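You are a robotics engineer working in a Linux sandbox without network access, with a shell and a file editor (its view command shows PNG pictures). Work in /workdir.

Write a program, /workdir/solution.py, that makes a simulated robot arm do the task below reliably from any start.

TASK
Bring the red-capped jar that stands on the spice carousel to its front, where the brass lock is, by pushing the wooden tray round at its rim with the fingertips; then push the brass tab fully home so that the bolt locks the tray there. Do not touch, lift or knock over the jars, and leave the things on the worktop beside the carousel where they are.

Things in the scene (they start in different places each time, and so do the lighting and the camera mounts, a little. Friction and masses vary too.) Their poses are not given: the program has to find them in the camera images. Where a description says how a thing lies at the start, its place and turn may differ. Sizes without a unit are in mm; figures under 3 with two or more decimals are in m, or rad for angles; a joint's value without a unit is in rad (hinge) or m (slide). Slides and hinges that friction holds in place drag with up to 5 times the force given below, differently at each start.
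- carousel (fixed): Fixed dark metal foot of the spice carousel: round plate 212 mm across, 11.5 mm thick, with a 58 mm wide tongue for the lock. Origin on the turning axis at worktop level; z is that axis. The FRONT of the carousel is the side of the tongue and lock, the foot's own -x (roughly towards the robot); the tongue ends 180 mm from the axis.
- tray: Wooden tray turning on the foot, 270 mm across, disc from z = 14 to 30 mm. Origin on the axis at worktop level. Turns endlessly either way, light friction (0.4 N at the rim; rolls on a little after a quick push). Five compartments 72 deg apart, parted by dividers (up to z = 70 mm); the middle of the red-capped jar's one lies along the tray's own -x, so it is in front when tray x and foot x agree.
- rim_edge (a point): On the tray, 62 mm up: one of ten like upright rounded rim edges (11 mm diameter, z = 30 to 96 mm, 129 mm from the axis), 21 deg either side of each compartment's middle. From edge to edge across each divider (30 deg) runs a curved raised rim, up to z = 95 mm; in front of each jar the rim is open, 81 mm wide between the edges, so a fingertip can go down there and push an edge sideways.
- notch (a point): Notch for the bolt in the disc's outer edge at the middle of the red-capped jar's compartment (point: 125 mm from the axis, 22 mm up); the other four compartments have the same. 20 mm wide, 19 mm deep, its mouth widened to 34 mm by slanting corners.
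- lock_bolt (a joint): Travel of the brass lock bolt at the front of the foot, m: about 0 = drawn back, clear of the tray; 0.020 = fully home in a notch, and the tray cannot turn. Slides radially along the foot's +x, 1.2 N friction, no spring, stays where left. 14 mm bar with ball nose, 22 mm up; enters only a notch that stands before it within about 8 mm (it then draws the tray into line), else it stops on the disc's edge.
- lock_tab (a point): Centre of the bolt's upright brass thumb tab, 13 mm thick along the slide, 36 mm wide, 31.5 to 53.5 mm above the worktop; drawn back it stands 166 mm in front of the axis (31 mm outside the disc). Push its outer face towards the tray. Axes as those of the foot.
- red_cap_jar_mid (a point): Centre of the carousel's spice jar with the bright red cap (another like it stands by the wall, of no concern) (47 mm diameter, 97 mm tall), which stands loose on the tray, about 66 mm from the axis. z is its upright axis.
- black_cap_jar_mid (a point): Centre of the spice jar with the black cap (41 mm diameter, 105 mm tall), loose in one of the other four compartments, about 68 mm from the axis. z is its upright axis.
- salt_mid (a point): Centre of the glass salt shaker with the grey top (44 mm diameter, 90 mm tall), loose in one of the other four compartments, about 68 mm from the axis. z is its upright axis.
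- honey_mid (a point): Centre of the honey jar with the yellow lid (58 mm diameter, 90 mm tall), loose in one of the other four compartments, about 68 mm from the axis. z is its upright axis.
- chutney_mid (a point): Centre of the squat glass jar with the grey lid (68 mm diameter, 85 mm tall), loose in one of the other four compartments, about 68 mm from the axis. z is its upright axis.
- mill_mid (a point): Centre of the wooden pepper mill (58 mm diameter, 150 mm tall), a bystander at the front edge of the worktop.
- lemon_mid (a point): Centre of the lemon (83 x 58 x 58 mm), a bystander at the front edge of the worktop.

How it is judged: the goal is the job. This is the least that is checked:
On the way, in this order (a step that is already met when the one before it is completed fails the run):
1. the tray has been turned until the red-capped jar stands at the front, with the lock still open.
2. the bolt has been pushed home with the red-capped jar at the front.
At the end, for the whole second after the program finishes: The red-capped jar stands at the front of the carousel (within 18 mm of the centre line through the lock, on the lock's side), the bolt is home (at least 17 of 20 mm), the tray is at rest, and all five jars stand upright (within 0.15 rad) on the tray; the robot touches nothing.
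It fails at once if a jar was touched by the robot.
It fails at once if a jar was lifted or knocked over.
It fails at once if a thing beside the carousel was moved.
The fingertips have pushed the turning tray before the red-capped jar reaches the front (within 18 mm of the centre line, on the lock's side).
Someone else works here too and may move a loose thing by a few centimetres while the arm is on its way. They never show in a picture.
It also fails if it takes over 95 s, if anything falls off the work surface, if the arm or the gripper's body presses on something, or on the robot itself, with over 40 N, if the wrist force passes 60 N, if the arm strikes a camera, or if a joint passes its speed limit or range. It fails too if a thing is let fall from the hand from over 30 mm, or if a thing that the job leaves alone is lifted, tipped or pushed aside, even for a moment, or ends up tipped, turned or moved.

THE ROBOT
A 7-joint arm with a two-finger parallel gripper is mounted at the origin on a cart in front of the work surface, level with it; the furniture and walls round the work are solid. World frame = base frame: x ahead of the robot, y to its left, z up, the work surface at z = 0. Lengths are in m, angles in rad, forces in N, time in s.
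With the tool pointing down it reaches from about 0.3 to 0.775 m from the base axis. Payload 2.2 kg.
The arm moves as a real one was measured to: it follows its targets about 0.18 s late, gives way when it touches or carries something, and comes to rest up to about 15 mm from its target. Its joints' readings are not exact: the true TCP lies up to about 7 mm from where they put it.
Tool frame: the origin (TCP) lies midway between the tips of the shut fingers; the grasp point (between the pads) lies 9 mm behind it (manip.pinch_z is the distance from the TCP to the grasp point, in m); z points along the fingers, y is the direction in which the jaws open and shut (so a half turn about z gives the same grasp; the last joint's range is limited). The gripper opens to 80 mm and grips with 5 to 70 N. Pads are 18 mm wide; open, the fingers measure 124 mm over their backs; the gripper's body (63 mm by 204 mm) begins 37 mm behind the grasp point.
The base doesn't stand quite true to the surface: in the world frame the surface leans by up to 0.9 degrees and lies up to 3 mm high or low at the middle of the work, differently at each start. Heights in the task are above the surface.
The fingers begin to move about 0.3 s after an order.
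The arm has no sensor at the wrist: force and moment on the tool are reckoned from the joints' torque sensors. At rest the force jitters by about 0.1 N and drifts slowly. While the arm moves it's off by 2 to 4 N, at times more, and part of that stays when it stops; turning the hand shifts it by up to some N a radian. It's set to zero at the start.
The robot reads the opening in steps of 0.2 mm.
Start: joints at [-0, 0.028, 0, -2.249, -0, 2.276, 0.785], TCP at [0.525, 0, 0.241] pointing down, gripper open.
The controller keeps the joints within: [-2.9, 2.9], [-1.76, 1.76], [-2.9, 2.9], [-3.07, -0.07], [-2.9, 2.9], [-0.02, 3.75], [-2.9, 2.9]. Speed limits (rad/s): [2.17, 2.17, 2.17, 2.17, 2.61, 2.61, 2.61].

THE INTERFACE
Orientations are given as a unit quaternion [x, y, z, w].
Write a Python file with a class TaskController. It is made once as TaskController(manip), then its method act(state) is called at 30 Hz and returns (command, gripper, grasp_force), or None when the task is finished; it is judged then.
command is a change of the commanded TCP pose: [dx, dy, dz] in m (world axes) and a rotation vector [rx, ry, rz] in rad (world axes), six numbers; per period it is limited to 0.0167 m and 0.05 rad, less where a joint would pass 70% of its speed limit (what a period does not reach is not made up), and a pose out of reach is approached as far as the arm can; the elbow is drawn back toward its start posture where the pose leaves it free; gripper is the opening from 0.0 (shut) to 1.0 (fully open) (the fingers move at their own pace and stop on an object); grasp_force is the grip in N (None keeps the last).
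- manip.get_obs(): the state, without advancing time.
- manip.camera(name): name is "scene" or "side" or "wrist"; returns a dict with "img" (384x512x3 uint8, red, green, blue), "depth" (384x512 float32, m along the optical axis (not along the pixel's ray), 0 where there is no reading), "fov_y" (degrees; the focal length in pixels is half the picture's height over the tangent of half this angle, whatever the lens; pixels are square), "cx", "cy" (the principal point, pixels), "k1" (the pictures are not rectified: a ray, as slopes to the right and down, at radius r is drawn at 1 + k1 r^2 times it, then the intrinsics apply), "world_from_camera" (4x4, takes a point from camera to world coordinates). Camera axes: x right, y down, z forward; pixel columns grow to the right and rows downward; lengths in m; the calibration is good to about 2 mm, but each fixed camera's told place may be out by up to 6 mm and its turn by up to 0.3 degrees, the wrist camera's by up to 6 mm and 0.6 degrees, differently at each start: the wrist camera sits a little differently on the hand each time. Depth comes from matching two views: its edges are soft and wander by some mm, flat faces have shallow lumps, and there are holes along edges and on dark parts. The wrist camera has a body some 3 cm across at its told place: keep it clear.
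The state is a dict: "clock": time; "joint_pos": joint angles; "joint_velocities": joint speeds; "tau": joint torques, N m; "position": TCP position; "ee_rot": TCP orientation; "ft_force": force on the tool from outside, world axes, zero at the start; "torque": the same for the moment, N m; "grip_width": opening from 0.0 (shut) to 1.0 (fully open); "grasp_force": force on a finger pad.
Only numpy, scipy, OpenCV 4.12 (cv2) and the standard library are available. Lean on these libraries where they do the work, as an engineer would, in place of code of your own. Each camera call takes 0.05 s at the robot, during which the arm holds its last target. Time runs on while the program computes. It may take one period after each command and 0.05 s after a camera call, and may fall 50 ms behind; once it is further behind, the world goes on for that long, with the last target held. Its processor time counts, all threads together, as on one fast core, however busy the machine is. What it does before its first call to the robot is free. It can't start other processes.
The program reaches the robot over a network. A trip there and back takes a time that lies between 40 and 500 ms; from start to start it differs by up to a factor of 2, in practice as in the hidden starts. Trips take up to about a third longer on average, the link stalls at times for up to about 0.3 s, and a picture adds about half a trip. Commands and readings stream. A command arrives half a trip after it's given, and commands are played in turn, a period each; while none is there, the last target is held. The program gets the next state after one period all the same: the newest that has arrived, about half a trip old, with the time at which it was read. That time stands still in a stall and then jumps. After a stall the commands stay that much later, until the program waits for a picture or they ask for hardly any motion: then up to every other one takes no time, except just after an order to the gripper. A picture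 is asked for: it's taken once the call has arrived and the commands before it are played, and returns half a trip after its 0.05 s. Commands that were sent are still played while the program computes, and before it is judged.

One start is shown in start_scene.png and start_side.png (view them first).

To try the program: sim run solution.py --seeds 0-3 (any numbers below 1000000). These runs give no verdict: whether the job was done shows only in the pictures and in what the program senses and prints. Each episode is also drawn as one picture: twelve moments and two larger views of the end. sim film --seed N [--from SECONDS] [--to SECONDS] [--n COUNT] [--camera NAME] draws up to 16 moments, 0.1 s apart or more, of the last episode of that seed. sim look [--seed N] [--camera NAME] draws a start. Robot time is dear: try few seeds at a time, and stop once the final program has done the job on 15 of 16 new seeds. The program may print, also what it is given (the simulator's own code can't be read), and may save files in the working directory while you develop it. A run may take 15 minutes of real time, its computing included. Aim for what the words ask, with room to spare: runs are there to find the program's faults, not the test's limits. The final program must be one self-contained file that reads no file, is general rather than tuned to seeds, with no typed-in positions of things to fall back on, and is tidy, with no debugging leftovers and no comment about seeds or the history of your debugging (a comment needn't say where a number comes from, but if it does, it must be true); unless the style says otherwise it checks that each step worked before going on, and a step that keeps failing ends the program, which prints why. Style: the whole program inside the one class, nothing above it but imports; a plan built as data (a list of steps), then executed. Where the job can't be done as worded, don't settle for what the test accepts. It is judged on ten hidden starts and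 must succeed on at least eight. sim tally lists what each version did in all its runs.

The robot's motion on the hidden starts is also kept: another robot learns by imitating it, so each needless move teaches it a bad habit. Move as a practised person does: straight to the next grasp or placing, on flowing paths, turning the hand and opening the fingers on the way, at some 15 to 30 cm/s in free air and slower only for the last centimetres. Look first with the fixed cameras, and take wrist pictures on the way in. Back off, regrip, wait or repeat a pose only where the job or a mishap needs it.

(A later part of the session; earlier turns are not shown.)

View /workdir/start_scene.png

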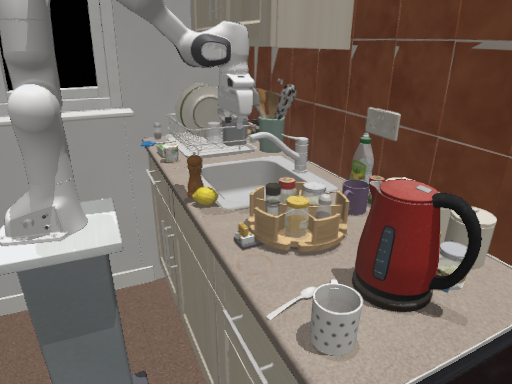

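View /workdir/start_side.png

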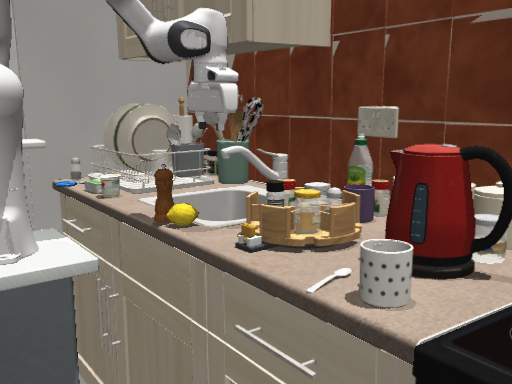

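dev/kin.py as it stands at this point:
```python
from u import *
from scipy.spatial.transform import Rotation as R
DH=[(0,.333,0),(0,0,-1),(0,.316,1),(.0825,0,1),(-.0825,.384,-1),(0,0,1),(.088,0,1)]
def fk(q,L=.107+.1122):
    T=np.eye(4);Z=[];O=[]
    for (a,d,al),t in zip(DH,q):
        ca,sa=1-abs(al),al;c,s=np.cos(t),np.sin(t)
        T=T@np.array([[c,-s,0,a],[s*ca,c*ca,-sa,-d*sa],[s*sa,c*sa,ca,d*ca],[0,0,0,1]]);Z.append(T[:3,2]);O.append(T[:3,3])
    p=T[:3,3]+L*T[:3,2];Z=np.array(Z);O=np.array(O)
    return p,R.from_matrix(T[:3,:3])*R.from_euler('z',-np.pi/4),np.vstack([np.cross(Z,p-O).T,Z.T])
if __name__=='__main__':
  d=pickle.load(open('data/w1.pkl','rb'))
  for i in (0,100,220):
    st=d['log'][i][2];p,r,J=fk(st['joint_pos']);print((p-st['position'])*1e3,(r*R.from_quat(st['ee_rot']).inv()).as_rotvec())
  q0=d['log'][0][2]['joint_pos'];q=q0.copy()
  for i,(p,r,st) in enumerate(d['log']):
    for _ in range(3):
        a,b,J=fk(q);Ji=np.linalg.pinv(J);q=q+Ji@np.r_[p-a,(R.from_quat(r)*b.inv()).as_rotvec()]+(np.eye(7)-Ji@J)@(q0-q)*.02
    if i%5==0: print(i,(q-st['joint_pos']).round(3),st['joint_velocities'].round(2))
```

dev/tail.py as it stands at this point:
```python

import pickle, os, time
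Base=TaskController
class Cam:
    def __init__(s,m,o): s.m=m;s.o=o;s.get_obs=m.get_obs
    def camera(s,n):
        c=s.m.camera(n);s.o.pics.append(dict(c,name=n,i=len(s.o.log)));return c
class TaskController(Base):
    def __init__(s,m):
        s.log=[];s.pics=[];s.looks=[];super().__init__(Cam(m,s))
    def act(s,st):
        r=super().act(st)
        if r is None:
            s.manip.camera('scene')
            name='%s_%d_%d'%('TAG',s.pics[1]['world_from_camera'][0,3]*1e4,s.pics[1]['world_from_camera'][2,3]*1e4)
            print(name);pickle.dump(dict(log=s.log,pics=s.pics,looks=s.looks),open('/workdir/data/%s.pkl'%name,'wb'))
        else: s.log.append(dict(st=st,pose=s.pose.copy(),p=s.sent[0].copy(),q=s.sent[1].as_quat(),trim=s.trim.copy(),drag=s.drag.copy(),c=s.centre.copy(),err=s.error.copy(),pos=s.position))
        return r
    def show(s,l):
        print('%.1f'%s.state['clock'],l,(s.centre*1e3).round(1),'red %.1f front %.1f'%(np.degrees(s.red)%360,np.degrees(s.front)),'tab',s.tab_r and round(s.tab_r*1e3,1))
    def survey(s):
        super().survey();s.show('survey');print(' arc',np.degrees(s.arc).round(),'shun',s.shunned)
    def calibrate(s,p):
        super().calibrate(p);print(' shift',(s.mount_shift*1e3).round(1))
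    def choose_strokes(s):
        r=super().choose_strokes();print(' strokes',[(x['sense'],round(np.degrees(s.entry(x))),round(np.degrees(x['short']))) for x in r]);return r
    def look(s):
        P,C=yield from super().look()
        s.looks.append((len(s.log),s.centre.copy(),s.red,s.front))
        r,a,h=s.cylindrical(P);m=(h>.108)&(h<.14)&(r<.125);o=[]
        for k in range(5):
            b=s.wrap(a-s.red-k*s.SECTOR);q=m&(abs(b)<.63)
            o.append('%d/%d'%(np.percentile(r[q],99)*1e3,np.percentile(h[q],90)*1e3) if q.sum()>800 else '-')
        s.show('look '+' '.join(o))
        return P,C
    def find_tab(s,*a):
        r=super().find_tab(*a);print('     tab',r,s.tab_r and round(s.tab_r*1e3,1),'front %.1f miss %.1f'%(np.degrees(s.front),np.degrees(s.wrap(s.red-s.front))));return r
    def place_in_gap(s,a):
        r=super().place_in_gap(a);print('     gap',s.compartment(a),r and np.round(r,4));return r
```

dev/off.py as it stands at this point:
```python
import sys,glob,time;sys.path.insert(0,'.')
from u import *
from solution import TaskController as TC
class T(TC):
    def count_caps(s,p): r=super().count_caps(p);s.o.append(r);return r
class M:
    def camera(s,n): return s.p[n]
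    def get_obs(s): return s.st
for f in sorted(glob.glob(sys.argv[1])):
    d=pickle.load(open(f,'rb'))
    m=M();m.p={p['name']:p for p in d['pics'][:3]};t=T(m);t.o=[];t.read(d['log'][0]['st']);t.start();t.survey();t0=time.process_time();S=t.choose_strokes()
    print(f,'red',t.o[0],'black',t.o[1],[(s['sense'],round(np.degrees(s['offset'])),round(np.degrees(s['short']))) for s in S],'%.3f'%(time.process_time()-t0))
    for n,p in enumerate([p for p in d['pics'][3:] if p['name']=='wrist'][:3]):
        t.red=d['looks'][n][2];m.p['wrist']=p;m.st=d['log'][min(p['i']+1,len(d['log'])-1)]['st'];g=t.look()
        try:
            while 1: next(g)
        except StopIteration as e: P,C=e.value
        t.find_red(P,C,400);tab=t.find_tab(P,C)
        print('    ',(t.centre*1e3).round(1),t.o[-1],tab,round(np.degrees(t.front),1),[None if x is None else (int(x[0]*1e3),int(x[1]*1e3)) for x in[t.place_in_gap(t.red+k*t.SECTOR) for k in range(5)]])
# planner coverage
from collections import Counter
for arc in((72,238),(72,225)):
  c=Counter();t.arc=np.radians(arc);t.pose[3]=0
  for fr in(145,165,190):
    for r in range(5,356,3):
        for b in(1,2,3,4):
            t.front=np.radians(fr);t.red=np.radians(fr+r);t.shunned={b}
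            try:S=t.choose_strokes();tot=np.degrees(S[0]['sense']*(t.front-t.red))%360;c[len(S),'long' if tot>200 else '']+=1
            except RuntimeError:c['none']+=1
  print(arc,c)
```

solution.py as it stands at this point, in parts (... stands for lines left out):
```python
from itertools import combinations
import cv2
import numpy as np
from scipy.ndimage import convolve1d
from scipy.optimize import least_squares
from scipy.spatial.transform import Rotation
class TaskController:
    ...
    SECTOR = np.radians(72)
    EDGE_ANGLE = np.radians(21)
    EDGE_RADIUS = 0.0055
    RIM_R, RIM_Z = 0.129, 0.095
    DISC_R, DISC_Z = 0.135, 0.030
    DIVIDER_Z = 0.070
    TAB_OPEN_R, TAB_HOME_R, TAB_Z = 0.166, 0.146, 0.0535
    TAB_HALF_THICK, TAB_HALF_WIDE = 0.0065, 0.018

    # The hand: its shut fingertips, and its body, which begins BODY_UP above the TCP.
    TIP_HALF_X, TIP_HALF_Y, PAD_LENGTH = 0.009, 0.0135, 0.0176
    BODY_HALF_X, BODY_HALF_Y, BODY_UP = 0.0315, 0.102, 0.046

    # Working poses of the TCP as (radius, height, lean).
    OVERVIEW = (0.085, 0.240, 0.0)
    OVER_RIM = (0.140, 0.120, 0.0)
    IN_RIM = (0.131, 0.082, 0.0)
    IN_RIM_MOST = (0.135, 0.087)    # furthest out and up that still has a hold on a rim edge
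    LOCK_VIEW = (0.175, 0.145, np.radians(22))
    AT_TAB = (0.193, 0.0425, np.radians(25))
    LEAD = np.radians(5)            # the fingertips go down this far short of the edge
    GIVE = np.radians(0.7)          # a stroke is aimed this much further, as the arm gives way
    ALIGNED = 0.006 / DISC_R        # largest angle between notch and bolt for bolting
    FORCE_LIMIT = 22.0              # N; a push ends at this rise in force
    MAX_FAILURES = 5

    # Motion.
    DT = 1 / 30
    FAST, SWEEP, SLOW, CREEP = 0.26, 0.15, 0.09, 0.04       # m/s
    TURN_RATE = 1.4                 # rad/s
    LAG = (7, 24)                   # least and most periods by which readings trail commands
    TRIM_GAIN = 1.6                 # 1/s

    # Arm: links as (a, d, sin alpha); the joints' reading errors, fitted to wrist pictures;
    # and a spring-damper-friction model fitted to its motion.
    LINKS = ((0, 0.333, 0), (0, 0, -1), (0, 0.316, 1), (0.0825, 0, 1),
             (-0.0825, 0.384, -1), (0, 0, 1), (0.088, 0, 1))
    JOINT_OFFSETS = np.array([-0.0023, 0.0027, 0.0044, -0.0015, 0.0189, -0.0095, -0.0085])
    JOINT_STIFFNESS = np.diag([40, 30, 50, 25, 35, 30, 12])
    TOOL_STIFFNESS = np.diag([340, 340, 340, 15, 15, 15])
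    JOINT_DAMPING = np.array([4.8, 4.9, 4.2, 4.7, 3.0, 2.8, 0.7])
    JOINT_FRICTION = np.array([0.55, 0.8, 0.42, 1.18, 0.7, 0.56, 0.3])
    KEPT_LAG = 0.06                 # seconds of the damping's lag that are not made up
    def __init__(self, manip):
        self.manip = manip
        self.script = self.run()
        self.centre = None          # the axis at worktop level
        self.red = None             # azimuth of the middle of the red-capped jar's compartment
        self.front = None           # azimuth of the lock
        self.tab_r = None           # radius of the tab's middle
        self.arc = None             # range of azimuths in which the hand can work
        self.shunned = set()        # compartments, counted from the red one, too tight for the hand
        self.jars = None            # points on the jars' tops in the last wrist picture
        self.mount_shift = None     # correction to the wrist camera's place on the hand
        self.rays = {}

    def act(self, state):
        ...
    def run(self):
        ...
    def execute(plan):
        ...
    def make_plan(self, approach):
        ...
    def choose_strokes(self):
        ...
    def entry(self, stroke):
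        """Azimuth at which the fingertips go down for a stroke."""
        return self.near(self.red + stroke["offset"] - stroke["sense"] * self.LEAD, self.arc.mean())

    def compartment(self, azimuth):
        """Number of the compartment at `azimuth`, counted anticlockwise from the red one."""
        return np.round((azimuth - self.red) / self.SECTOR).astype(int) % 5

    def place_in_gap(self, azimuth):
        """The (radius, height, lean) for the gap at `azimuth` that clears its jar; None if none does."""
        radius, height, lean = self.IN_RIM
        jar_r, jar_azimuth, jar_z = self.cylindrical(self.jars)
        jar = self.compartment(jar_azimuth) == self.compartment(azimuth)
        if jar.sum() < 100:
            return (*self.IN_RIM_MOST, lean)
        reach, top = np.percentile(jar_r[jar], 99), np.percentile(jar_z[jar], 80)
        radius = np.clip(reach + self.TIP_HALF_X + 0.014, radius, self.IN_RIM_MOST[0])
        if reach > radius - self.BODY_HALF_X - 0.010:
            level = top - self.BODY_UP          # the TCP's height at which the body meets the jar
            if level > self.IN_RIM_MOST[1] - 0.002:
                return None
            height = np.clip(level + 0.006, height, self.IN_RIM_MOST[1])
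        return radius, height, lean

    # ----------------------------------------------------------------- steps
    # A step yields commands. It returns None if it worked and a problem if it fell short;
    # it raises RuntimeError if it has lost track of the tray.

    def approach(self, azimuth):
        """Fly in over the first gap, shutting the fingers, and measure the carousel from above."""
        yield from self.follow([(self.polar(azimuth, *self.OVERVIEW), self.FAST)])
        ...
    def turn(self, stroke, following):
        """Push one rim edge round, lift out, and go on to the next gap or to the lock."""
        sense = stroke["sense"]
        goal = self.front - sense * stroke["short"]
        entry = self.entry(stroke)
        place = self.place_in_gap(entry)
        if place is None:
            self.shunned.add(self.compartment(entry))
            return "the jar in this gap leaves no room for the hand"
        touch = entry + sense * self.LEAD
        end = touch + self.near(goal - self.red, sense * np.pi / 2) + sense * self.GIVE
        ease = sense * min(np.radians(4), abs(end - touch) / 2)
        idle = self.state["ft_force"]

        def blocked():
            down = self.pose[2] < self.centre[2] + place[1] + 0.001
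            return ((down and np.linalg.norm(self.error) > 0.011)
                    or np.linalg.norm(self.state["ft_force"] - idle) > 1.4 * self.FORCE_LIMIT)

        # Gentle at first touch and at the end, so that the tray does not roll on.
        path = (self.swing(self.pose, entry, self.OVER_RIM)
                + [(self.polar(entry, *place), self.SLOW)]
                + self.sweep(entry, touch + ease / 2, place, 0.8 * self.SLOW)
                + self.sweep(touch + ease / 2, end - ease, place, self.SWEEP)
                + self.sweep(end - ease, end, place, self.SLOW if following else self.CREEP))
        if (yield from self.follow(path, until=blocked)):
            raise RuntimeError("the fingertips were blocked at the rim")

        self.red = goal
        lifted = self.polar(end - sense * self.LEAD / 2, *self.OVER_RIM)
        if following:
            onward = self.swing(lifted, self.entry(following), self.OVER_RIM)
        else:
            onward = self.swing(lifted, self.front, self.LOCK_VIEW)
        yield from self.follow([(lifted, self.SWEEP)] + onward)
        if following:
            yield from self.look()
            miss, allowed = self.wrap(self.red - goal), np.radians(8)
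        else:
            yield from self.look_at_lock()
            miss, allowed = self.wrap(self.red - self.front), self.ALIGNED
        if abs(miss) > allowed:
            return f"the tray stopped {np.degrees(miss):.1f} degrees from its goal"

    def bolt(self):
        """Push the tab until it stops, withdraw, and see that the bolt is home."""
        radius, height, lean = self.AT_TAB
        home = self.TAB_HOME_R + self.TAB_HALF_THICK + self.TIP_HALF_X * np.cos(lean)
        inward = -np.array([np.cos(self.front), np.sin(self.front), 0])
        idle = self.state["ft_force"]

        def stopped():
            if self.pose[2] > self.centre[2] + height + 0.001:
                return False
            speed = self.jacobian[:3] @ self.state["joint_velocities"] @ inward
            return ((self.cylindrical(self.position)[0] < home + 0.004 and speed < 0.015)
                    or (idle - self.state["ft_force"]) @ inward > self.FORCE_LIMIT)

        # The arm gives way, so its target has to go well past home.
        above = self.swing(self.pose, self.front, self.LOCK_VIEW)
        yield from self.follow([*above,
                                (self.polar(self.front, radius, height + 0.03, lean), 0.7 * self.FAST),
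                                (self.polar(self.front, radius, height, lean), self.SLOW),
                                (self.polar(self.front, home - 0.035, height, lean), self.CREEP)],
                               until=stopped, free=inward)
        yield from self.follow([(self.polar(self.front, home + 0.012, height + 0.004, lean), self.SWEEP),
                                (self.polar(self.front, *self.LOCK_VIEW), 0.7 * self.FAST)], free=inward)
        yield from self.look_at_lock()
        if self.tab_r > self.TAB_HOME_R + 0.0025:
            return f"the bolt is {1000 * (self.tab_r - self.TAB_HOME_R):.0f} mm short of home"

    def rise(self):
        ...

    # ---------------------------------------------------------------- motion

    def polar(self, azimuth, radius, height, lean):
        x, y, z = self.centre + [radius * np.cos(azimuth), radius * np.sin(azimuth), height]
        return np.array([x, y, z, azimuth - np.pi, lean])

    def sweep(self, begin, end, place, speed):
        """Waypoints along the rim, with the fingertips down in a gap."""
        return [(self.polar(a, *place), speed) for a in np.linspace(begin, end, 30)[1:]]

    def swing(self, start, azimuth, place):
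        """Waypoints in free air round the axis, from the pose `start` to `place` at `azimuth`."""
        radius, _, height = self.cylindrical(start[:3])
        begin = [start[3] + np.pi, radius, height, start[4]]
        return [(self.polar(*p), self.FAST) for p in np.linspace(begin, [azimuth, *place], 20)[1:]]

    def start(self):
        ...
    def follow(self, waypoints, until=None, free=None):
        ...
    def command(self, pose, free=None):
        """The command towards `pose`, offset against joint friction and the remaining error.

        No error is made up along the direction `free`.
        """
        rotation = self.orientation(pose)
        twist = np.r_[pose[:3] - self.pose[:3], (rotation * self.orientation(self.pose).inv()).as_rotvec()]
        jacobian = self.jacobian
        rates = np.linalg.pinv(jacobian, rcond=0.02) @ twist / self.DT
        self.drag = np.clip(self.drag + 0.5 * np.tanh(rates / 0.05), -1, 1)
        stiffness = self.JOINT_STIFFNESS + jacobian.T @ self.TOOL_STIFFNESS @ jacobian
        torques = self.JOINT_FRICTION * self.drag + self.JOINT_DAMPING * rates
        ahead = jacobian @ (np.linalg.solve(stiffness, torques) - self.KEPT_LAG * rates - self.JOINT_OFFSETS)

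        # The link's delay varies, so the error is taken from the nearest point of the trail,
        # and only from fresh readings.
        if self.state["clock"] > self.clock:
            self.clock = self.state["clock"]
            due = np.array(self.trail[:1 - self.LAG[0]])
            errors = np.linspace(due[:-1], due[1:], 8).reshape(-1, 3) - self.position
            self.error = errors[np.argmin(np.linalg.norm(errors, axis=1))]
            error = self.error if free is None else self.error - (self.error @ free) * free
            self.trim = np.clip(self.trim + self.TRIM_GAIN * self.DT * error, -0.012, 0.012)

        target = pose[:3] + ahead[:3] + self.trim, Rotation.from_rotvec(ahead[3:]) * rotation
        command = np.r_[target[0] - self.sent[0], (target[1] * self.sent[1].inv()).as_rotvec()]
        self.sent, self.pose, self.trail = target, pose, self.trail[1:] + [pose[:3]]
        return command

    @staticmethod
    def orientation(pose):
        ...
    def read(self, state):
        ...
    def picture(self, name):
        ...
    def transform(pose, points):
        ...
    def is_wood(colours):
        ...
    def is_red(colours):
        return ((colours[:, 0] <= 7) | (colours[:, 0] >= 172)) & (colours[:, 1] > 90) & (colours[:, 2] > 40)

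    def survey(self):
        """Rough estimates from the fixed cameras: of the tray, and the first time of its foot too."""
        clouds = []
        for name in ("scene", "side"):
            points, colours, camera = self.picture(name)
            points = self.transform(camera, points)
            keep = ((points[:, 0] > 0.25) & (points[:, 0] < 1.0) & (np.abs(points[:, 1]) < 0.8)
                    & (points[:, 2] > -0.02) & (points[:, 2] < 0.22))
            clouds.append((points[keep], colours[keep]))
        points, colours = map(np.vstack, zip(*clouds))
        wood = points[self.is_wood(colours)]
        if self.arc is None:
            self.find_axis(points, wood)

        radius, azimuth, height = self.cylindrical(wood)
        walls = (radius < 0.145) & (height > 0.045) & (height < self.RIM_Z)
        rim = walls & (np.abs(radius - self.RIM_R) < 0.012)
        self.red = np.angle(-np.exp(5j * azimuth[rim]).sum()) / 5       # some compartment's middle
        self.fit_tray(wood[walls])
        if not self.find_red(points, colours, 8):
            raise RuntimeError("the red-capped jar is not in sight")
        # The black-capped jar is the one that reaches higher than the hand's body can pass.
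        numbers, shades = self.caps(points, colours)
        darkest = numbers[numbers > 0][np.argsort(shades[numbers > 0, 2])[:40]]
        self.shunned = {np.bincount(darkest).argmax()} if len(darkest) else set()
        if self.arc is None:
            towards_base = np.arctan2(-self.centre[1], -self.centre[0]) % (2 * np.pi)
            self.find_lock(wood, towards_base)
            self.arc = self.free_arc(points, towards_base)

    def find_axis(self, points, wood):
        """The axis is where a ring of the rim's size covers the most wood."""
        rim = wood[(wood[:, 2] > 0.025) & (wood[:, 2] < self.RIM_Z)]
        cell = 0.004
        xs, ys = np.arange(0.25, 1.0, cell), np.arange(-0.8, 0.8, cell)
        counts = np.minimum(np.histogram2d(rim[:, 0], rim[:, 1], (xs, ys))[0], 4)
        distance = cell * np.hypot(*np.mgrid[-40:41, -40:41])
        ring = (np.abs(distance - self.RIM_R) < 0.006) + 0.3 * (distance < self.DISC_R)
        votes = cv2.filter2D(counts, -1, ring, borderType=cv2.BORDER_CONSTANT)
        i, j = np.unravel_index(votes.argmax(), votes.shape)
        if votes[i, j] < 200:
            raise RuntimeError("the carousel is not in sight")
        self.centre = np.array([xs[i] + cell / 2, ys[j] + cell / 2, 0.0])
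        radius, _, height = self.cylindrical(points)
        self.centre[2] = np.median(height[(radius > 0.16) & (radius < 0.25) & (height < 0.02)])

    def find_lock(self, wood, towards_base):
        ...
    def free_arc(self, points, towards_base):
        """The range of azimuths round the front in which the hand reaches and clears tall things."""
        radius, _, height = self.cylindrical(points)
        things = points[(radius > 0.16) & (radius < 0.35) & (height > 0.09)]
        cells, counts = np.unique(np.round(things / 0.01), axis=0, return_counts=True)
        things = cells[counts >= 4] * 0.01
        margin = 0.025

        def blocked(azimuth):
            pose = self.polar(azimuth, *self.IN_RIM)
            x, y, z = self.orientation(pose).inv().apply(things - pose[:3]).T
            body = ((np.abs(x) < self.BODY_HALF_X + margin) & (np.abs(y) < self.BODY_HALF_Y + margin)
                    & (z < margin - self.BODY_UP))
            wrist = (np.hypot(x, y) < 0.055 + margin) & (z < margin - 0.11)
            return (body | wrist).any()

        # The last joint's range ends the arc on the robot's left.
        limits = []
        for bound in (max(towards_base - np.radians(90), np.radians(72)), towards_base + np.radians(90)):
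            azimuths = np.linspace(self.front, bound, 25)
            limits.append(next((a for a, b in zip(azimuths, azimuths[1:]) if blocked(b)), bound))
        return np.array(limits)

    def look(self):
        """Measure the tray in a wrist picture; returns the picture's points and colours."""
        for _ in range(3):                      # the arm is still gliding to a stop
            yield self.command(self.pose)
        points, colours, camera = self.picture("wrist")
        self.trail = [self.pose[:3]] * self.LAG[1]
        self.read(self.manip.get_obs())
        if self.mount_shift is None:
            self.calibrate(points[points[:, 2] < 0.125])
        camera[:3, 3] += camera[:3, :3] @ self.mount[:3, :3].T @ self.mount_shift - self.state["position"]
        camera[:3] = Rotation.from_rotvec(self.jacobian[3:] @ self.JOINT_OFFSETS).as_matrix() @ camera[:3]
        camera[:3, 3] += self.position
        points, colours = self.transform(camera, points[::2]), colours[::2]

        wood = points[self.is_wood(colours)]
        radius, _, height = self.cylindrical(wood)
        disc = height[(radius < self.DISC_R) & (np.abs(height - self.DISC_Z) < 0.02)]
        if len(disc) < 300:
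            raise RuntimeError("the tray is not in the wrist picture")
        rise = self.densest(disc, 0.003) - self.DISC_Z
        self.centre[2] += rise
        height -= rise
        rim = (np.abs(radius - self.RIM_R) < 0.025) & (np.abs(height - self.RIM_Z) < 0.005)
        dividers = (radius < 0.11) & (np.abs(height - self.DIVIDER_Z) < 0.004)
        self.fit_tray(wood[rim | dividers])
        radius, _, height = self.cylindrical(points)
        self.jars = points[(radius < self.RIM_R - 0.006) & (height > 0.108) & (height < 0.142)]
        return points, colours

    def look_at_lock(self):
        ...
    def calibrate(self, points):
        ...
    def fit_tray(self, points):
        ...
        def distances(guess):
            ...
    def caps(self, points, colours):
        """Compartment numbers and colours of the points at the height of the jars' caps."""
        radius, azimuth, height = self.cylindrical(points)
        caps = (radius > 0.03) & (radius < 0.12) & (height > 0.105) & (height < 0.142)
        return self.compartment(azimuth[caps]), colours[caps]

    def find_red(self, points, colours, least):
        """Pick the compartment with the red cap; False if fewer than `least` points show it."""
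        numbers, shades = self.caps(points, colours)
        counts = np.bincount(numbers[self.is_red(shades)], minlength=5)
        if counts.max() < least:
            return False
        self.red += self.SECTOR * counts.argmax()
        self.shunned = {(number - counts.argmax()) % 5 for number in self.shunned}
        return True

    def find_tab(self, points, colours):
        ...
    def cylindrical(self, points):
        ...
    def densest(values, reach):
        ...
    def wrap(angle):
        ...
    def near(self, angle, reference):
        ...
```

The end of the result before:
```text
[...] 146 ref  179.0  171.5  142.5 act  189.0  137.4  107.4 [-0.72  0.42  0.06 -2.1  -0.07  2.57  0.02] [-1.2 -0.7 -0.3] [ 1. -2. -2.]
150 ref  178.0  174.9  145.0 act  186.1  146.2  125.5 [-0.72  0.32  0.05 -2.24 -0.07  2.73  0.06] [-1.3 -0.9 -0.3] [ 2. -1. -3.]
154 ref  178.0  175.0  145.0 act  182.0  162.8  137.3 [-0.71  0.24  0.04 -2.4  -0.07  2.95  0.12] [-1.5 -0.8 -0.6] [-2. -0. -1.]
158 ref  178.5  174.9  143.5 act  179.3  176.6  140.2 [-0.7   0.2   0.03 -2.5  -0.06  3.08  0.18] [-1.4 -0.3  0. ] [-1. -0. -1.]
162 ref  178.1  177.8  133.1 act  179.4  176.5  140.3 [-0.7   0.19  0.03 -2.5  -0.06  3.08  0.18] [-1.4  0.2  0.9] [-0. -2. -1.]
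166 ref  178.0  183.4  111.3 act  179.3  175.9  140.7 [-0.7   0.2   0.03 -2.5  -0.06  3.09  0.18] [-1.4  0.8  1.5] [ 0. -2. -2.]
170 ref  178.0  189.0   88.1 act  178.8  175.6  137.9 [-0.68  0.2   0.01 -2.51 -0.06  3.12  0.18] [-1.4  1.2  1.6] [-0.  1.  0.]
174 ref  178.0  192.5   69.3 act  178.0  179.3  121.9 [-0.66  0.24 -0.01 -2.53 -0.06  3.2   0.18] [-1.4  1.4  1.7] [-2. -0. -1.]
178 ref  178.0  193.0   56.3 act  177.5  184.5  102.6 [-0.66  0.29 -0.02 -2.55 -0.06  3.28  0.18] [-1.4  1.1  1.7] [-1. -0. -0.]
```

```bash
cd /workdir; python - <<'E'
s=open('solution.py').read()
def between(a,b,new):
    global s
    i=s.index(a);j=s.index(b,i);s=s[:i]+new+s[j:]
def rep(a,b,n=1):
    global s
    assert s.count(a)==n,(a,s.count(a))
    s=s.replace(a,b)
between("    OVER_RIM =","    ALIGNED",'''    OVER_RIM = (0.143, 0.120, 0.0)
    IN_RIM = (0.132, 0.082, 0.0)
    IN_RIM_MOST = (0.135, 0.087)    # furthest out and up that still has a hold on a rim edge
    LOCK_VIEW = (0.170, 0.140, np.radians(7))       # more lean up here would near a singularity
    AT_TAB = (0.193, 0.0425, np.radians(22))
    LEAD = np.radians(5)            # the fingertips go down this far short of the edge
''')
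rep("    TURN_RATE = 1.4 ","    RIM_ACCELERATION = 0.2          # m/s^2; gentle enough that the tray does not roll on\n    TURN_RATE = 1.4 ")
rep("        self.jars = None            # points on the jars' tops in the last wrist picture\n","        self.jars = None            # points on the jars' tops: radius, angle from `red`, height\n")
between("    def place_in_gap(","    # ----------------------------------------------------------------- steps",'''    def place_in_gap(self, stroke):
        """The (radius, height, lean) at which a stroke clears the jars; None if there is none."""
        radius, height, lean = self.IN_RIM
        furthest, highest = self.IN_RIM_MOST
        jar_r, jar_angle, jar_z = self.jars.T
        middle = stroke["offset"] - stroke["sense"] * self.LEAD / 2
        apart = np.maximum(np.abs(self.wrap(jar_angle - middle)) - self.LEAD / 2, 0)
        outward, aside = jar_r * np.cos(apart), jar_r * np.sin(apart)

        def reach(chosen):
            return np.sort(outward[chosen])[-15] if chosen.sum() > 30 else 0.0

        # The hand's body passes over the short jars, over the red one if it is held high,
        # and only beside the black one.
        red = np.abs(self.wrap(jar_angle)) < self.SECTOR / 2
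        fingers_clear = reach(aside < 0.025) + self.TIP_HALF_X + 0.009
        body_clear = reach(~red & (jar_z > height + self.BODY_UP)) + self.BODY_HALF_X + 0.005
        if max(fingers_clear, body_clear) > furthest:
            return None
        radius = np.clip(max(fingers_clear, body_clear) + 0.005, radius, furthest)
        return radius, highest if reach(red) + self.BODY_HALF_X + 0.010 > radius else height, lean

''')
rep("self.place_in_gap(entry)","self.place_in_gap(stroke)")
rep('"the jar in this gap leaves no room for the hand"','"a jar leaves no room for the hand at this gap"')
between("        end = touch +","        idle =","        end = touch + self.near(goal - self.red, sense * np.pi / 2)\n")
between("        # Gentle at first touch","        if (yield from",'''        path = (self.swing(self.pose, entry, self.OVER_RIM) + [(self.polar(entry, *place), self.SLOW)]
                + self.sweep(entry, end, place))
''')
between("    def sweep(","    def swing(",'''    def sweep(self, entry, end, place):
        """Waypoints along the rim, slow at the first touch of the edge and at the end."""
        azimuths = np.linspace(entry, end, 60)[1:]
        pushed = self.RIM_R * np.maximum(np.abs(azimuths - entry) - self.LEAD, 0)
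        left = self.RIM_R * np.abs(end - azimuths)
        squares = np.minimum(0.07 ** 2 + 4 * self.RIM_ACCELERATION * pushed,
                             self.CREEP ** 2 + 2 * self.RIM_ACCELERATION * left)
        return [(self.polar(azimuth, *place), speed)
                for azimuth, speed in zip(azimuths, np.minimum(np.sqrt(squares), self.SWEEP))]

''')
between("        radius, height, lean = self.AT_TAB","        yield from self.look_at_lock()\n        if self.tab_r",'''        radius, height, outward_lean = self.AT_TAB
        inward = -np.array([np.cos(self.front), np.sin(self.front), 0])
        # Only the lean's share along the slide takes the wrist camera away from the red jar.
        tab = self.polar(self.front, self.TAB_HOME_R, 0, 0)[:2]
        lean = outward_lean / max(inward[:2] @ tab / np.linalg.norm(tab), 0.82)
        home = self.TAB_HOME_R + self.TAB_HALF_THICK + self.TIP_HALF_X * np.cos(outward_lean)
        idle = self.state["ft_force"]

        def astray():
            return self.pose[2] < self.centre[2] + height + 0.001 and np.linalg.norm(self.error) > 0.011

        def stopped():
            if self.pose[2] > self.centre[2] + height + 0.001:
                return False
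            speed = self.jacobian[:3] @ self.state["joint_velocities"] @ inward
            return ((self.cylindrical(self.position)[0] < home + 0.004 and speed < 0.015)
                    or (idle - self.state["ft_force"]) @ inward > self.FORCE_LIMIT or astray())

        # The arm gives way, so its target has to go well past home.
        view = (self.polar(self.front, *self.LOCK_VIEW), 0.7 * self.FAST)
        yield from self.follow([view,
                                (self.polar(self.front, radius, height + 0.03, 0.8 * lean), 0.7 * self.FAST),
                                (self.polar(self.front, radius, height, lean), self.SLOW),
                                (self.polar(self.front, home - 0.035, height, lean), self.CREEP)],
                               until=stopped, free=inward)
        yield from self.follow([(self.polar(self.front, home + 0.014, height + 0.004, lean), self.SWEEP),
                                (self.polar(self.front, home + 0.020, height + 0.03, lean), self.SWEEP),
                                view], free=inward)
''')
rep('''        def astray():
            return self.pose[2] < self.centre[2] + height + 0.001 and np.linalg.norm(self.error) > 0.011

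''','')
rep("> self.FORCE_LIMIT or astray())","> self.FORCE_LIMIT\n                    or np.linalg.norm(self.error) > self.ASTRAY)")
rep("np.linalg.norm(self.error) > 0.011","np.linalg.norm(self.error) > self.ASTRAY")
rep("    MAX_FAILURES = 5","    ASTRAY = 0.011                  # a push ends if the TCP is this far off its path\n    MAX_FAILURES = 5")
between("            error = self.error if free","        target = pose",'''            if free is not None:
                self.error = self.error - (self.error @ free) * free
            self.trim = np.clip(self.trim + self.TRIM_GAIN * self.DT * self.error, -0.02, 0.02)

''')
between("        radius, _, height = self.cylindrical(points)\n        self.jars","        return points, colours",'''        radius, azimuth, height = self.cylindrical(points)
        tops = (radius < self.RIM_R - 0.004) & (height > 0.108) & (height < 0.142)
        self.jars = np.vstack([self.jars, np.column_stack([radius, azimuth - self.red, height])[tops]])
''')
rep("        self.red += self.SECTOR * counts.argmax()\n","        self.red += self.SECTOR * counts.argmax()\n        self.jars[:, 1] -= self.SECTOR * counts.argmax()\n")
rep("        self.fit_tray(wood[walls])\n","        self.fit_tray(wood[walls])\n        self.jars = np.empty((0, 3))\n")
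rep('''        return ((colours[:, 0] <= 7) | (colours[:, 0] >= 172)) & (colours[:, 1] > 90) & (colours[:, 2] > 40)''','''        """The cap's red side, or its top, which looks salmon in bright light."""
        return ((colours[:, 0] <= 13) | (colours[:, 0] >= 172)) & (colours[:, 1] > 70) & (colours[:, 2] > 40)''')
open('solution.py','w').write(s)
t=open('dev/tail.py').read()
t=t.replace("s.compartment(a)","s.compartment(s.entry(a))")
open('dev/tail.py','w').write(t)
t=open('dev/off.py').read()
t=t.replace("    def count_caps(s,p): r=super().count_caps(p);s.o.append(r);return r","    def caps(s,p,c): r=super().caps(p,c);s.o.append(np.bincount(r[0][s.is_red(r[1])],minlength=5));return r").replace("t.place_in_gap(t.red+k*t.SECTOR) for k in range(5)","t.place_in_gap(dict(sense=g,offset=k*t.SECTOR+g*.22)) for k in range(5) for g in(-1,1)")
open('dev/off.py','w').write(t[:t.index('# planner')])
E
cat > dev/osim.py <<'E'
import sys;sys.path.insert(0,'.')
from kin import *
from solution import TaskController as TC
P=dict(kq=[40,30,50,25,35,30,12],bq=[4.8,4.9,4.2,4.7,3,2.8,.7],f=[.7,.7,.52,1.1,.87,.57,.4],kx=[340,15],bx=[5.7,.8],d=8)
class C(TC):
    JOINT_OFFSETS=np.zeros(7)
    def look_at_lock(s):
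        for i in range(8): yield s.command(s.pose)
        s.tab_r=.146
class M:
    def camera(s,n): return dict(world_from_camera=np.eye(4))
def sim(c,front,red,C=C):
    s=C(M());q0=np.array([0,.027,0,-2.248,0,2.276,.785]);q=q0.copy();qc=q0.copy();v=np.zeros(7);hist=[q]*P['d'];peak=[];Q=[];ck=[0];lab=['']
    def st(q): p,r,_=fk(q);ck[0]+=1/30;return dict(position=p,ee_rot=r.as_quat(),joint_pos=q,ft_force=np.zeros(3),clock=ck[0],joint_velocities=v*0)
    s.read(st(q));s.centre=np.array(c);s.start();s.front=np.radians(front);s.red=np.radians(red);s.arc=np.radians([72,240]);s.jars=np.zeros((0,3))
    def run():
        S=s.choose_strokes()
        yield from s.follow([(s.polar(s.entry(S[0]),*s.OVERVIEW),s.FAST)])
        s.look=s.look_at_lock
        for a,b in zip(S,S[1:]+[None]): yield from s.turn(a,b)
        lab[0]=len(peak)
        yield from s.bolt()
    for cmd in run():
        a,b,J=fk(qc);tp=a+cmd[:3];tr=R.from_rotvec(cmd[3:])*b;qn=qc.copy()
        for _ in range(3):
            a,b,J=fk(qn);Ji=np.linalg.pinv(J);qn=qn+Ji@np.r_[tp-a,(tr*b.inv()).as_rotvec()]+(np.eye(7)-Ji@J)@(q0-qn)*.001
        sp=max(abs(qn-qc)*30/np.array([2.17]*4+[2.61]*3));peak.append(sp);qc=qc+(qn-qc)*min(1,.7/max(sp,1e-9))
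        _,_,j=fk(q);K=j.T@np.diag(np.repeat(P['kx'],3))@j+np.diag(P['kq']);B=j.T@np.diag(np.repeat(P['bx'],3))@j+np.diag(P['bq'])+K/30
        tau=K@(qc-q)
        for _ in range(6):
            for i in range(7):
                r=tau[i]-B[i]@v+B[i,i]*v[i];v[i]=np.sign(r)*max(abs(r)-P['f'][i],0)/B[i,i]
        q=q+v/30;hist.append(q);s.read(st(hist[-P['d']]));Q.append(np.r_[qc,np.linalg.svd(J)[1][-1]])
    Q=np.array(Q);k=lab[0];peak=np.array(peak)
    print(c,front,red,'peak turn %.2f@%d/%d bolt %.2f@%d'%(peak[:k].max(),peak[:k].argmax(),k,peak[k:].max(),peak[k:].argmax()),'sv %.3f'%Q[:,7].min(),'q6 %.2f q7 %.2f q4 %.2f'%(Q[:,5].max(),abs(Q[:,6]).max(),Q[:,3].min()))
if __name__=='__main__':
  for c in((.54,-.24,0),(.54,-.34,0),(.61,-.24,0),(.61,-.34,0)):
    for f,r in((148,230),(155,70),(170,330),(190,60)): sim(c,f,r)
E
OMP_NUM_THREADS=1 python dev/osim.py; OMP_NUM_THREADS=1 python dev/off.py 'data/[CD]_*'
```

```text
(0.54, -0.24, 0) 148 230 peak turn 0.53@104/168 bolt 2.41@13 sv 0.021 q6 3.25 q7 1.15 q4 -2.83
(0.54, -0.24, 0) 155 70 peak turn 0.53@11/167 bolt 3.54@77 sv 0.020 q6 3.58 q7 2.33 q4 -2.89
(0.54, -0.24, 0) 170 330 peak turn 0.57@157/331 bolt 2.25@12 sv 0.024 q6 3.21 q7 2.02 q4 -2.80
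(0.54, -0.24, 0) 190 60 peak turn 0.56@134/277 bolt 1.97@77 sv 0.039 q6 3.69 q7 1.54 q4 -2.81
(0.54, -0.34, 0) 148 230 peak turn 0.51@120/179 bolt 2.13@61 sv 0.043 q6 3.35 q7 0.88 q4 -2.69
(0.54, -0.34, 0) 155 70 peak turn 0.51@104/164 bolt 1.00@75 sv 0.059 q6 3.53 q7 2.13 q4 -2.76
(0.54, -0.34, 0) 170 330 peak turn 0.56@167/339 bolt 2.30@61 sv 0.047 q6 3.38 q7 1.82 q4 -2.64
(0.54, -0.34, 0) 190 60 peak turn 0.57@269/287 bolt 0.80@77 sv 0.102 q6 3.55 q7 1.30 q4 -2.60
(0.61, -0.24, 0) 148 230 peak turn 0.52@149/167 bolt 1.66@72 sv 0.060 q6 3.43 q7 1.13 q4 -2.66
(0.61, -0.24, 0) 155 70 peak turn 0.51@11/168 bolt 0.68@75 sv 0.080 q6 3.49 q7 2.32 q4 -2.71
(0.61, -0.24, 0) 170 330 peak turn 0.54@159/325 bolt 1.69@56 sv 0.059 q6 3.42 q7 2.04 q4 -2.65
(0.61, -0.24, 0) 190 60 peak turn 0.57@257/275 bolt 0.81@76 sv 0.091 q6 3.57 q7 1.53 q4 -2.63
(0.61, -0.34, 0) 148 230 peak turn 0.51@159/178 bolt 1.14@74 sv 0.078 q6 3.40 q7 0.92 q4 -2.54
(0.61, -0.34, 0) 155 70 peak turn 0.51@148/166 bolt 0.66@75 sv 0.109 q6 3.41 q7 2.15 q4 -2.58
(0.61, -0.34, 0) 170 330 peak turn 0.53@318/337 bolt 1.00@73 sv 0.088 q6 3.43 q7 1.88 q4 -2.52
(0.61, -0.34, 0) 190 60 peak turn 0.63@266/285 bolt 0.77@77 sv 0.134 q6 3.45 q7 1.32 q4 -2.44
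data/C_1214_4238.pkl red [ 75 195   6   0   0] black [195   6   0   0  75] [(1, 85, 0)] 0.001
     [ 555.1 -285.7    0.4] [1822    0    0    0   39] True 158.6 [(132, 87), (132, 87), (132, 82), (132, 82), (132, 82), (132, 82), (132, 82), (132, 82), None, (135, 82)]
     [ 554.5 -285.5   -0.8] [4040    0    0    0    0] True 158.9 [(132, 87), (132, 87), (132, 82), (132, 82), (132, 82), (132, 82), (132, 82), (132, 82), None, (135, 82)]
     [ 554.5 -285.3   -0.7] [4255    0    0    0    0] True 159.0 [(132, 87), (132, 87), (132, 82), (132, 82), (132, 82), (132, 82), (132, 82), (132, 82), None, (135, 82)]
data/C_1259_4628.pkl red [  5  19   0   0 187] black [187   5  19   0   0] [(-1, -85, 0)] 0.001
     [ 577.9 -243.4   -0. ] [1601    0    0    0    0] True 178.1 [(132, 82), (132, 82), (132, 82), (132, 82), (132, 82), (132, 82), (132, 82), (132, 82), (132, 82), (132, 82)]
     [ 576.4 -243.7    0.2] [1719    0    0    0    0] True 178.0 [(132, 82), (132, 82), (132, 82), (132, 82), (132, 82), (132, 82), (132, 82), (132, 82), (132, 82), (132, 82)]
     [ 576.4 -244.7    0.2] [1842    0    0    0    0] True 177.7 [(132, 82), (132, 82), (132, 82), (132, 82), (132, 82), (132, 82), (132, 82), (132, 82), (132, 82), (132, 82)]
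data/C_1366_4400.pkl red [  1   0   0   0 382] black [382   1   0   0   0] [(-1, -157, 62), (-1, -13, 0)] 0.001
     [ 585.  -313.8   -2.8] [2377    0    0    0   16] True 170.7 [(132, 87), (132, 87), (132, 82), (132, 82), (132, 82), (132, 82), (132, 82), (132, 82), None, None]
     [ 584.7 -313.4   -3.8] [3615    0    0    0    0] True 171.1 [(132, 87), (132, 87), (132, 82), (132, 82), (132, 82), (132, 82), (132, 82), (132, 82), None, None]
     [ 584.8 -313.5   -2.7] [1759    0    0    0   48] True 170.8 [(132, 87), (132, 87), (132, 82), (132, 82), (132, 82), (132, 82), (132, 82), (132, 82), None, None]
data/C_1454_4286.pkl red [  1   0   4 370   0] black [370   0   1   0   4] [(-1, -13, 0)] 0.002
     [ 553.7 -339.9   -3.4] [1600    0    0    0    0] True 160.7 [(135, 87), (132, 87), (132, 82), (132, 82), (132, 82), (132, 82), (132, 82), (132, 82), (132, 82), (132, 82)]
     [ 552.8 -339.5   -2.6] [1353    0    0    0    0] True 160.5 [(135, 87), (134, 87), (132, 82), (132, 82), (132, 82), (132, 82), (132, 82), (132, 82), (132, 82), (132, 82)]
     [ 553.3 -340.3   -3. ] [1658    0    0    0    0] True 160.5 [None, (135, 87), (132, 82), (132, 82), (132, 82), (132, 82), (132, 82), (132, 82), (132, 82), (132, 82)]
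data/C_1539_4727.pkl red [  0   0   1 359   0] black [359   0   0   0   1] [(-1, -13, 0)] 0.001
     [ 564.6 -301.3    4.1] [1660    0    0    0   29] True 154.9 [(132, 87), (132, 87), (132, 82), (132, 82), (132, 82), (132, 82), (132, 82), (132, 82), (132, 82), (132, 82)]
     [ 565.8 -302.4    4.2] [2895    0    0    0    0] True 154.4 [(132, 87), (132, 87), (132, 82), (132, 82), (132, 82), (132, 82), (132, 82), (132, 82), (132, 82), (132, 82)]
     [ 566.2 -302.2    3.8] [1656    0    0    0   43] True 154.5 [(132, 87), (132, 87), (132, 82), (132, 82), (132, 82), (132, 82), (132, 82), (132, 82), (132, 82), (132, 82)]
data/C_1611_4692.pkl red [  7   0   0   0 290] black [290   7   0   0   0] [(-1, -85, 0)] 0.001
     [ 593.8 -258.8    2.3] [2526    0    0    0    0] True 164.3 [(132, 87), (132, 87), (132, 82), (132, 82), (132, 82), (132, 82), (132, 82), (132, 82), (132, 82), (132, 82)]
     [ 593.9 -258.2    2.3] [3648    0    0    0    0] True 164.1 [(132, 87), (132, 87), (132, 82), (132, 82), (132, 82), (132, 82), (132, 82), (132, 82), (132, 82), (132, 82)]
     [ 593.8 -258.8    2.2] [3662    0    0    0    0] True 164.0 [(132, 87), (132, 87), (132, 82), (132, 82), (132, 82), (132, 82), (132, 82), (132, 82), (132, 82), (132, 82)]
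data/D_1230_4596.pkl red [  0   1   7 310   0] black [310   0   0   1   7] [(-1, -13, 0)] 0.002
     [ 557.7 -290.9   -2.5] [1634    0    0    0    0] True 152.6 [(132, 82), (132, 82), (135, 82), (134, 82), (132, 82), (132, 82), (132, 82), (132, 82), (132, 82), (132, 82)]
     [ 555.6 -290.8   -3.1] [3159    0    0    0    0] True 152.1 [(132, 82), (132, 82), (135, 82), (134, 82), (132, 82), (132, 82), (132, 82), (132, 82), (132, 82), (132, 82)]
     [ 555.7 -291.1   -3. ] [3314    0    0    0    0] True 152.1 [(132, 82), (132, 82), (135, 82), (135, 82), (132, 82), (132, 82), (132, 82), (132, 82), (132, 82), (132, 82)]
data/D_1297_4392.pkl red [  0 197   1 134   0] black [197   1 134   0   0] [(1, 85, 0)] 0.001
     [ 575.3 -324.2    0.9] [2217    0   37    0    0] True 156.3 [(132, 87), (132, 87), (132, 82), (132, 82), None, None, (132, 82), (132, 82), (132, 82), (132, 82)]
     [ 574.  -324.     1.2] [4790    0    0    0    0] True 156.3 [(132, 87), (132, 87), (132, 82), (132, 82), None, None, (132, 82), (132, 82), (132, 82), (132, 82)]
     [ 574.1 -323.7    1.2] [3869    0    0    0    0] True 156.7 [(132, 87), (132, 87), (132, 82), (132, 82), None, None, (132, 82), (132, 82), (132, 82), (132, 82)]
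data/D_1366_4400.pkl red [  1   0   0   0 382] black [382   1   0   0   0] [(-1, -157, 62), (-1, -13, 0)] 0.001
     [ 584.8 -314.4   -2.1] [ 0  0  0  0 42] True 170.7 [(132, 82), (132, 82), (132, 82), (132, 82), (132, 82), (132, 82), (132, 82), (132, 82), None, None]
     [ 585.9 -314.5   -3.5] [8125    0    0    0    0] False 170.7 [(132, 87), (132, 87), (132, 82), (132, 82), (132, 82), (132, 82), (132, 82), (132, 82), None, None]
     [ 584.5 -313.8   -3.7] [3547    0    0    0    0] True 170.9 [(132, 87), (132, 87), (132, 82), (132, 82), (132, 82), (132, 82), (132, 82), (132, 82), None, None]
data/D_1394_4483.pkl red [  0   0 200  12  66] black [200  12  66   0   0] [(1, 13, 0)] 0.001
     [ 603.9 -338.7    1.1] [1638    0    0    0    0] True 178.0 [(132, 82), (132, 82), (132, 82), (132, 82), (132, 82), (132, 82), (132, 82), (132, 82), (132, 82), (132, 82)]
     [ 603.5 -337.     1.7] [2753    0    0    0    0] True 178.0 [(132, 82), (132, 82), (132, 82), (132, 82), (132, 82), (132, 82), (132, 82), (132, 82), (132, 82), (132, 82)]
     [ 603.5 -337.3    1.6] [3466    0    0    0    0] True 178.0 [(132, 82), (132, 82), (132, 82), (132, 82), (132, 82), (132, 82), (132, 82), (132, 82), (132, 82), (132, 82)]
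data/D_1454_4286.pkl red [  1   0   4 370   0] black [370   0   1   0   4] [(-1, -13, 0)] 0.001
     [ 553.7 -340.    -3.5] [1544    0    0    0    0] True 161.1 [(135, 87), (132, 87), (132, 82), (132, 82), (132, 82), (132, 82), (132, 82), (132, 82), (132, 82), (132, 82)]
     [ 552.6 -339.    -2.6] [1472    0    0    0    0] True 160.5 [(135, 87), (133, 87), (132, 82), (132, 82), (132, 82), (132, 82), (132, 82), (132, 82), (132, 82), (132, 82)]
     [ 551.9 -340.2   -2.7] [1453    0    0    0    0] True 160.0 [(135, 87), (133, 87), (132, 82), (132, 82), (132, 82), (132, 82), (132, 82), (132, 82), (132, 82), (132, 82)]
data/D_1539_4727.pkl red [  0   0   1 359   0] black [359   0   0   0   1] [(-1, -13, 0)] 0.001
     [ 564.5 -301.3    4.1] [1663    0    0    0   27] True 154.8 [(132, 87), (132, 87), (132, 82), (132, 82), (132, 82), (132, 82), (132, 82), (132, 82), (132, 82), (132, 82)]
     [ 565.5 -302.1    4.2] [3250    0    0    0    0] True 154.4 [(132, 87), (132, 87), (132, 82), (132, 82), (132, 82), (132, 82), (132, 82), (132, 82), (132, 82), (132, 82)]
     [ 565.5 -302.2    4. ] [3254    0    0    0    0] True 154.4 [(132, 87), (132, 87), (132, 82), (132, 82), (132, 82), (132, 82), (132, 82), (132, 82), (132, 82), (132, 82)]
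```

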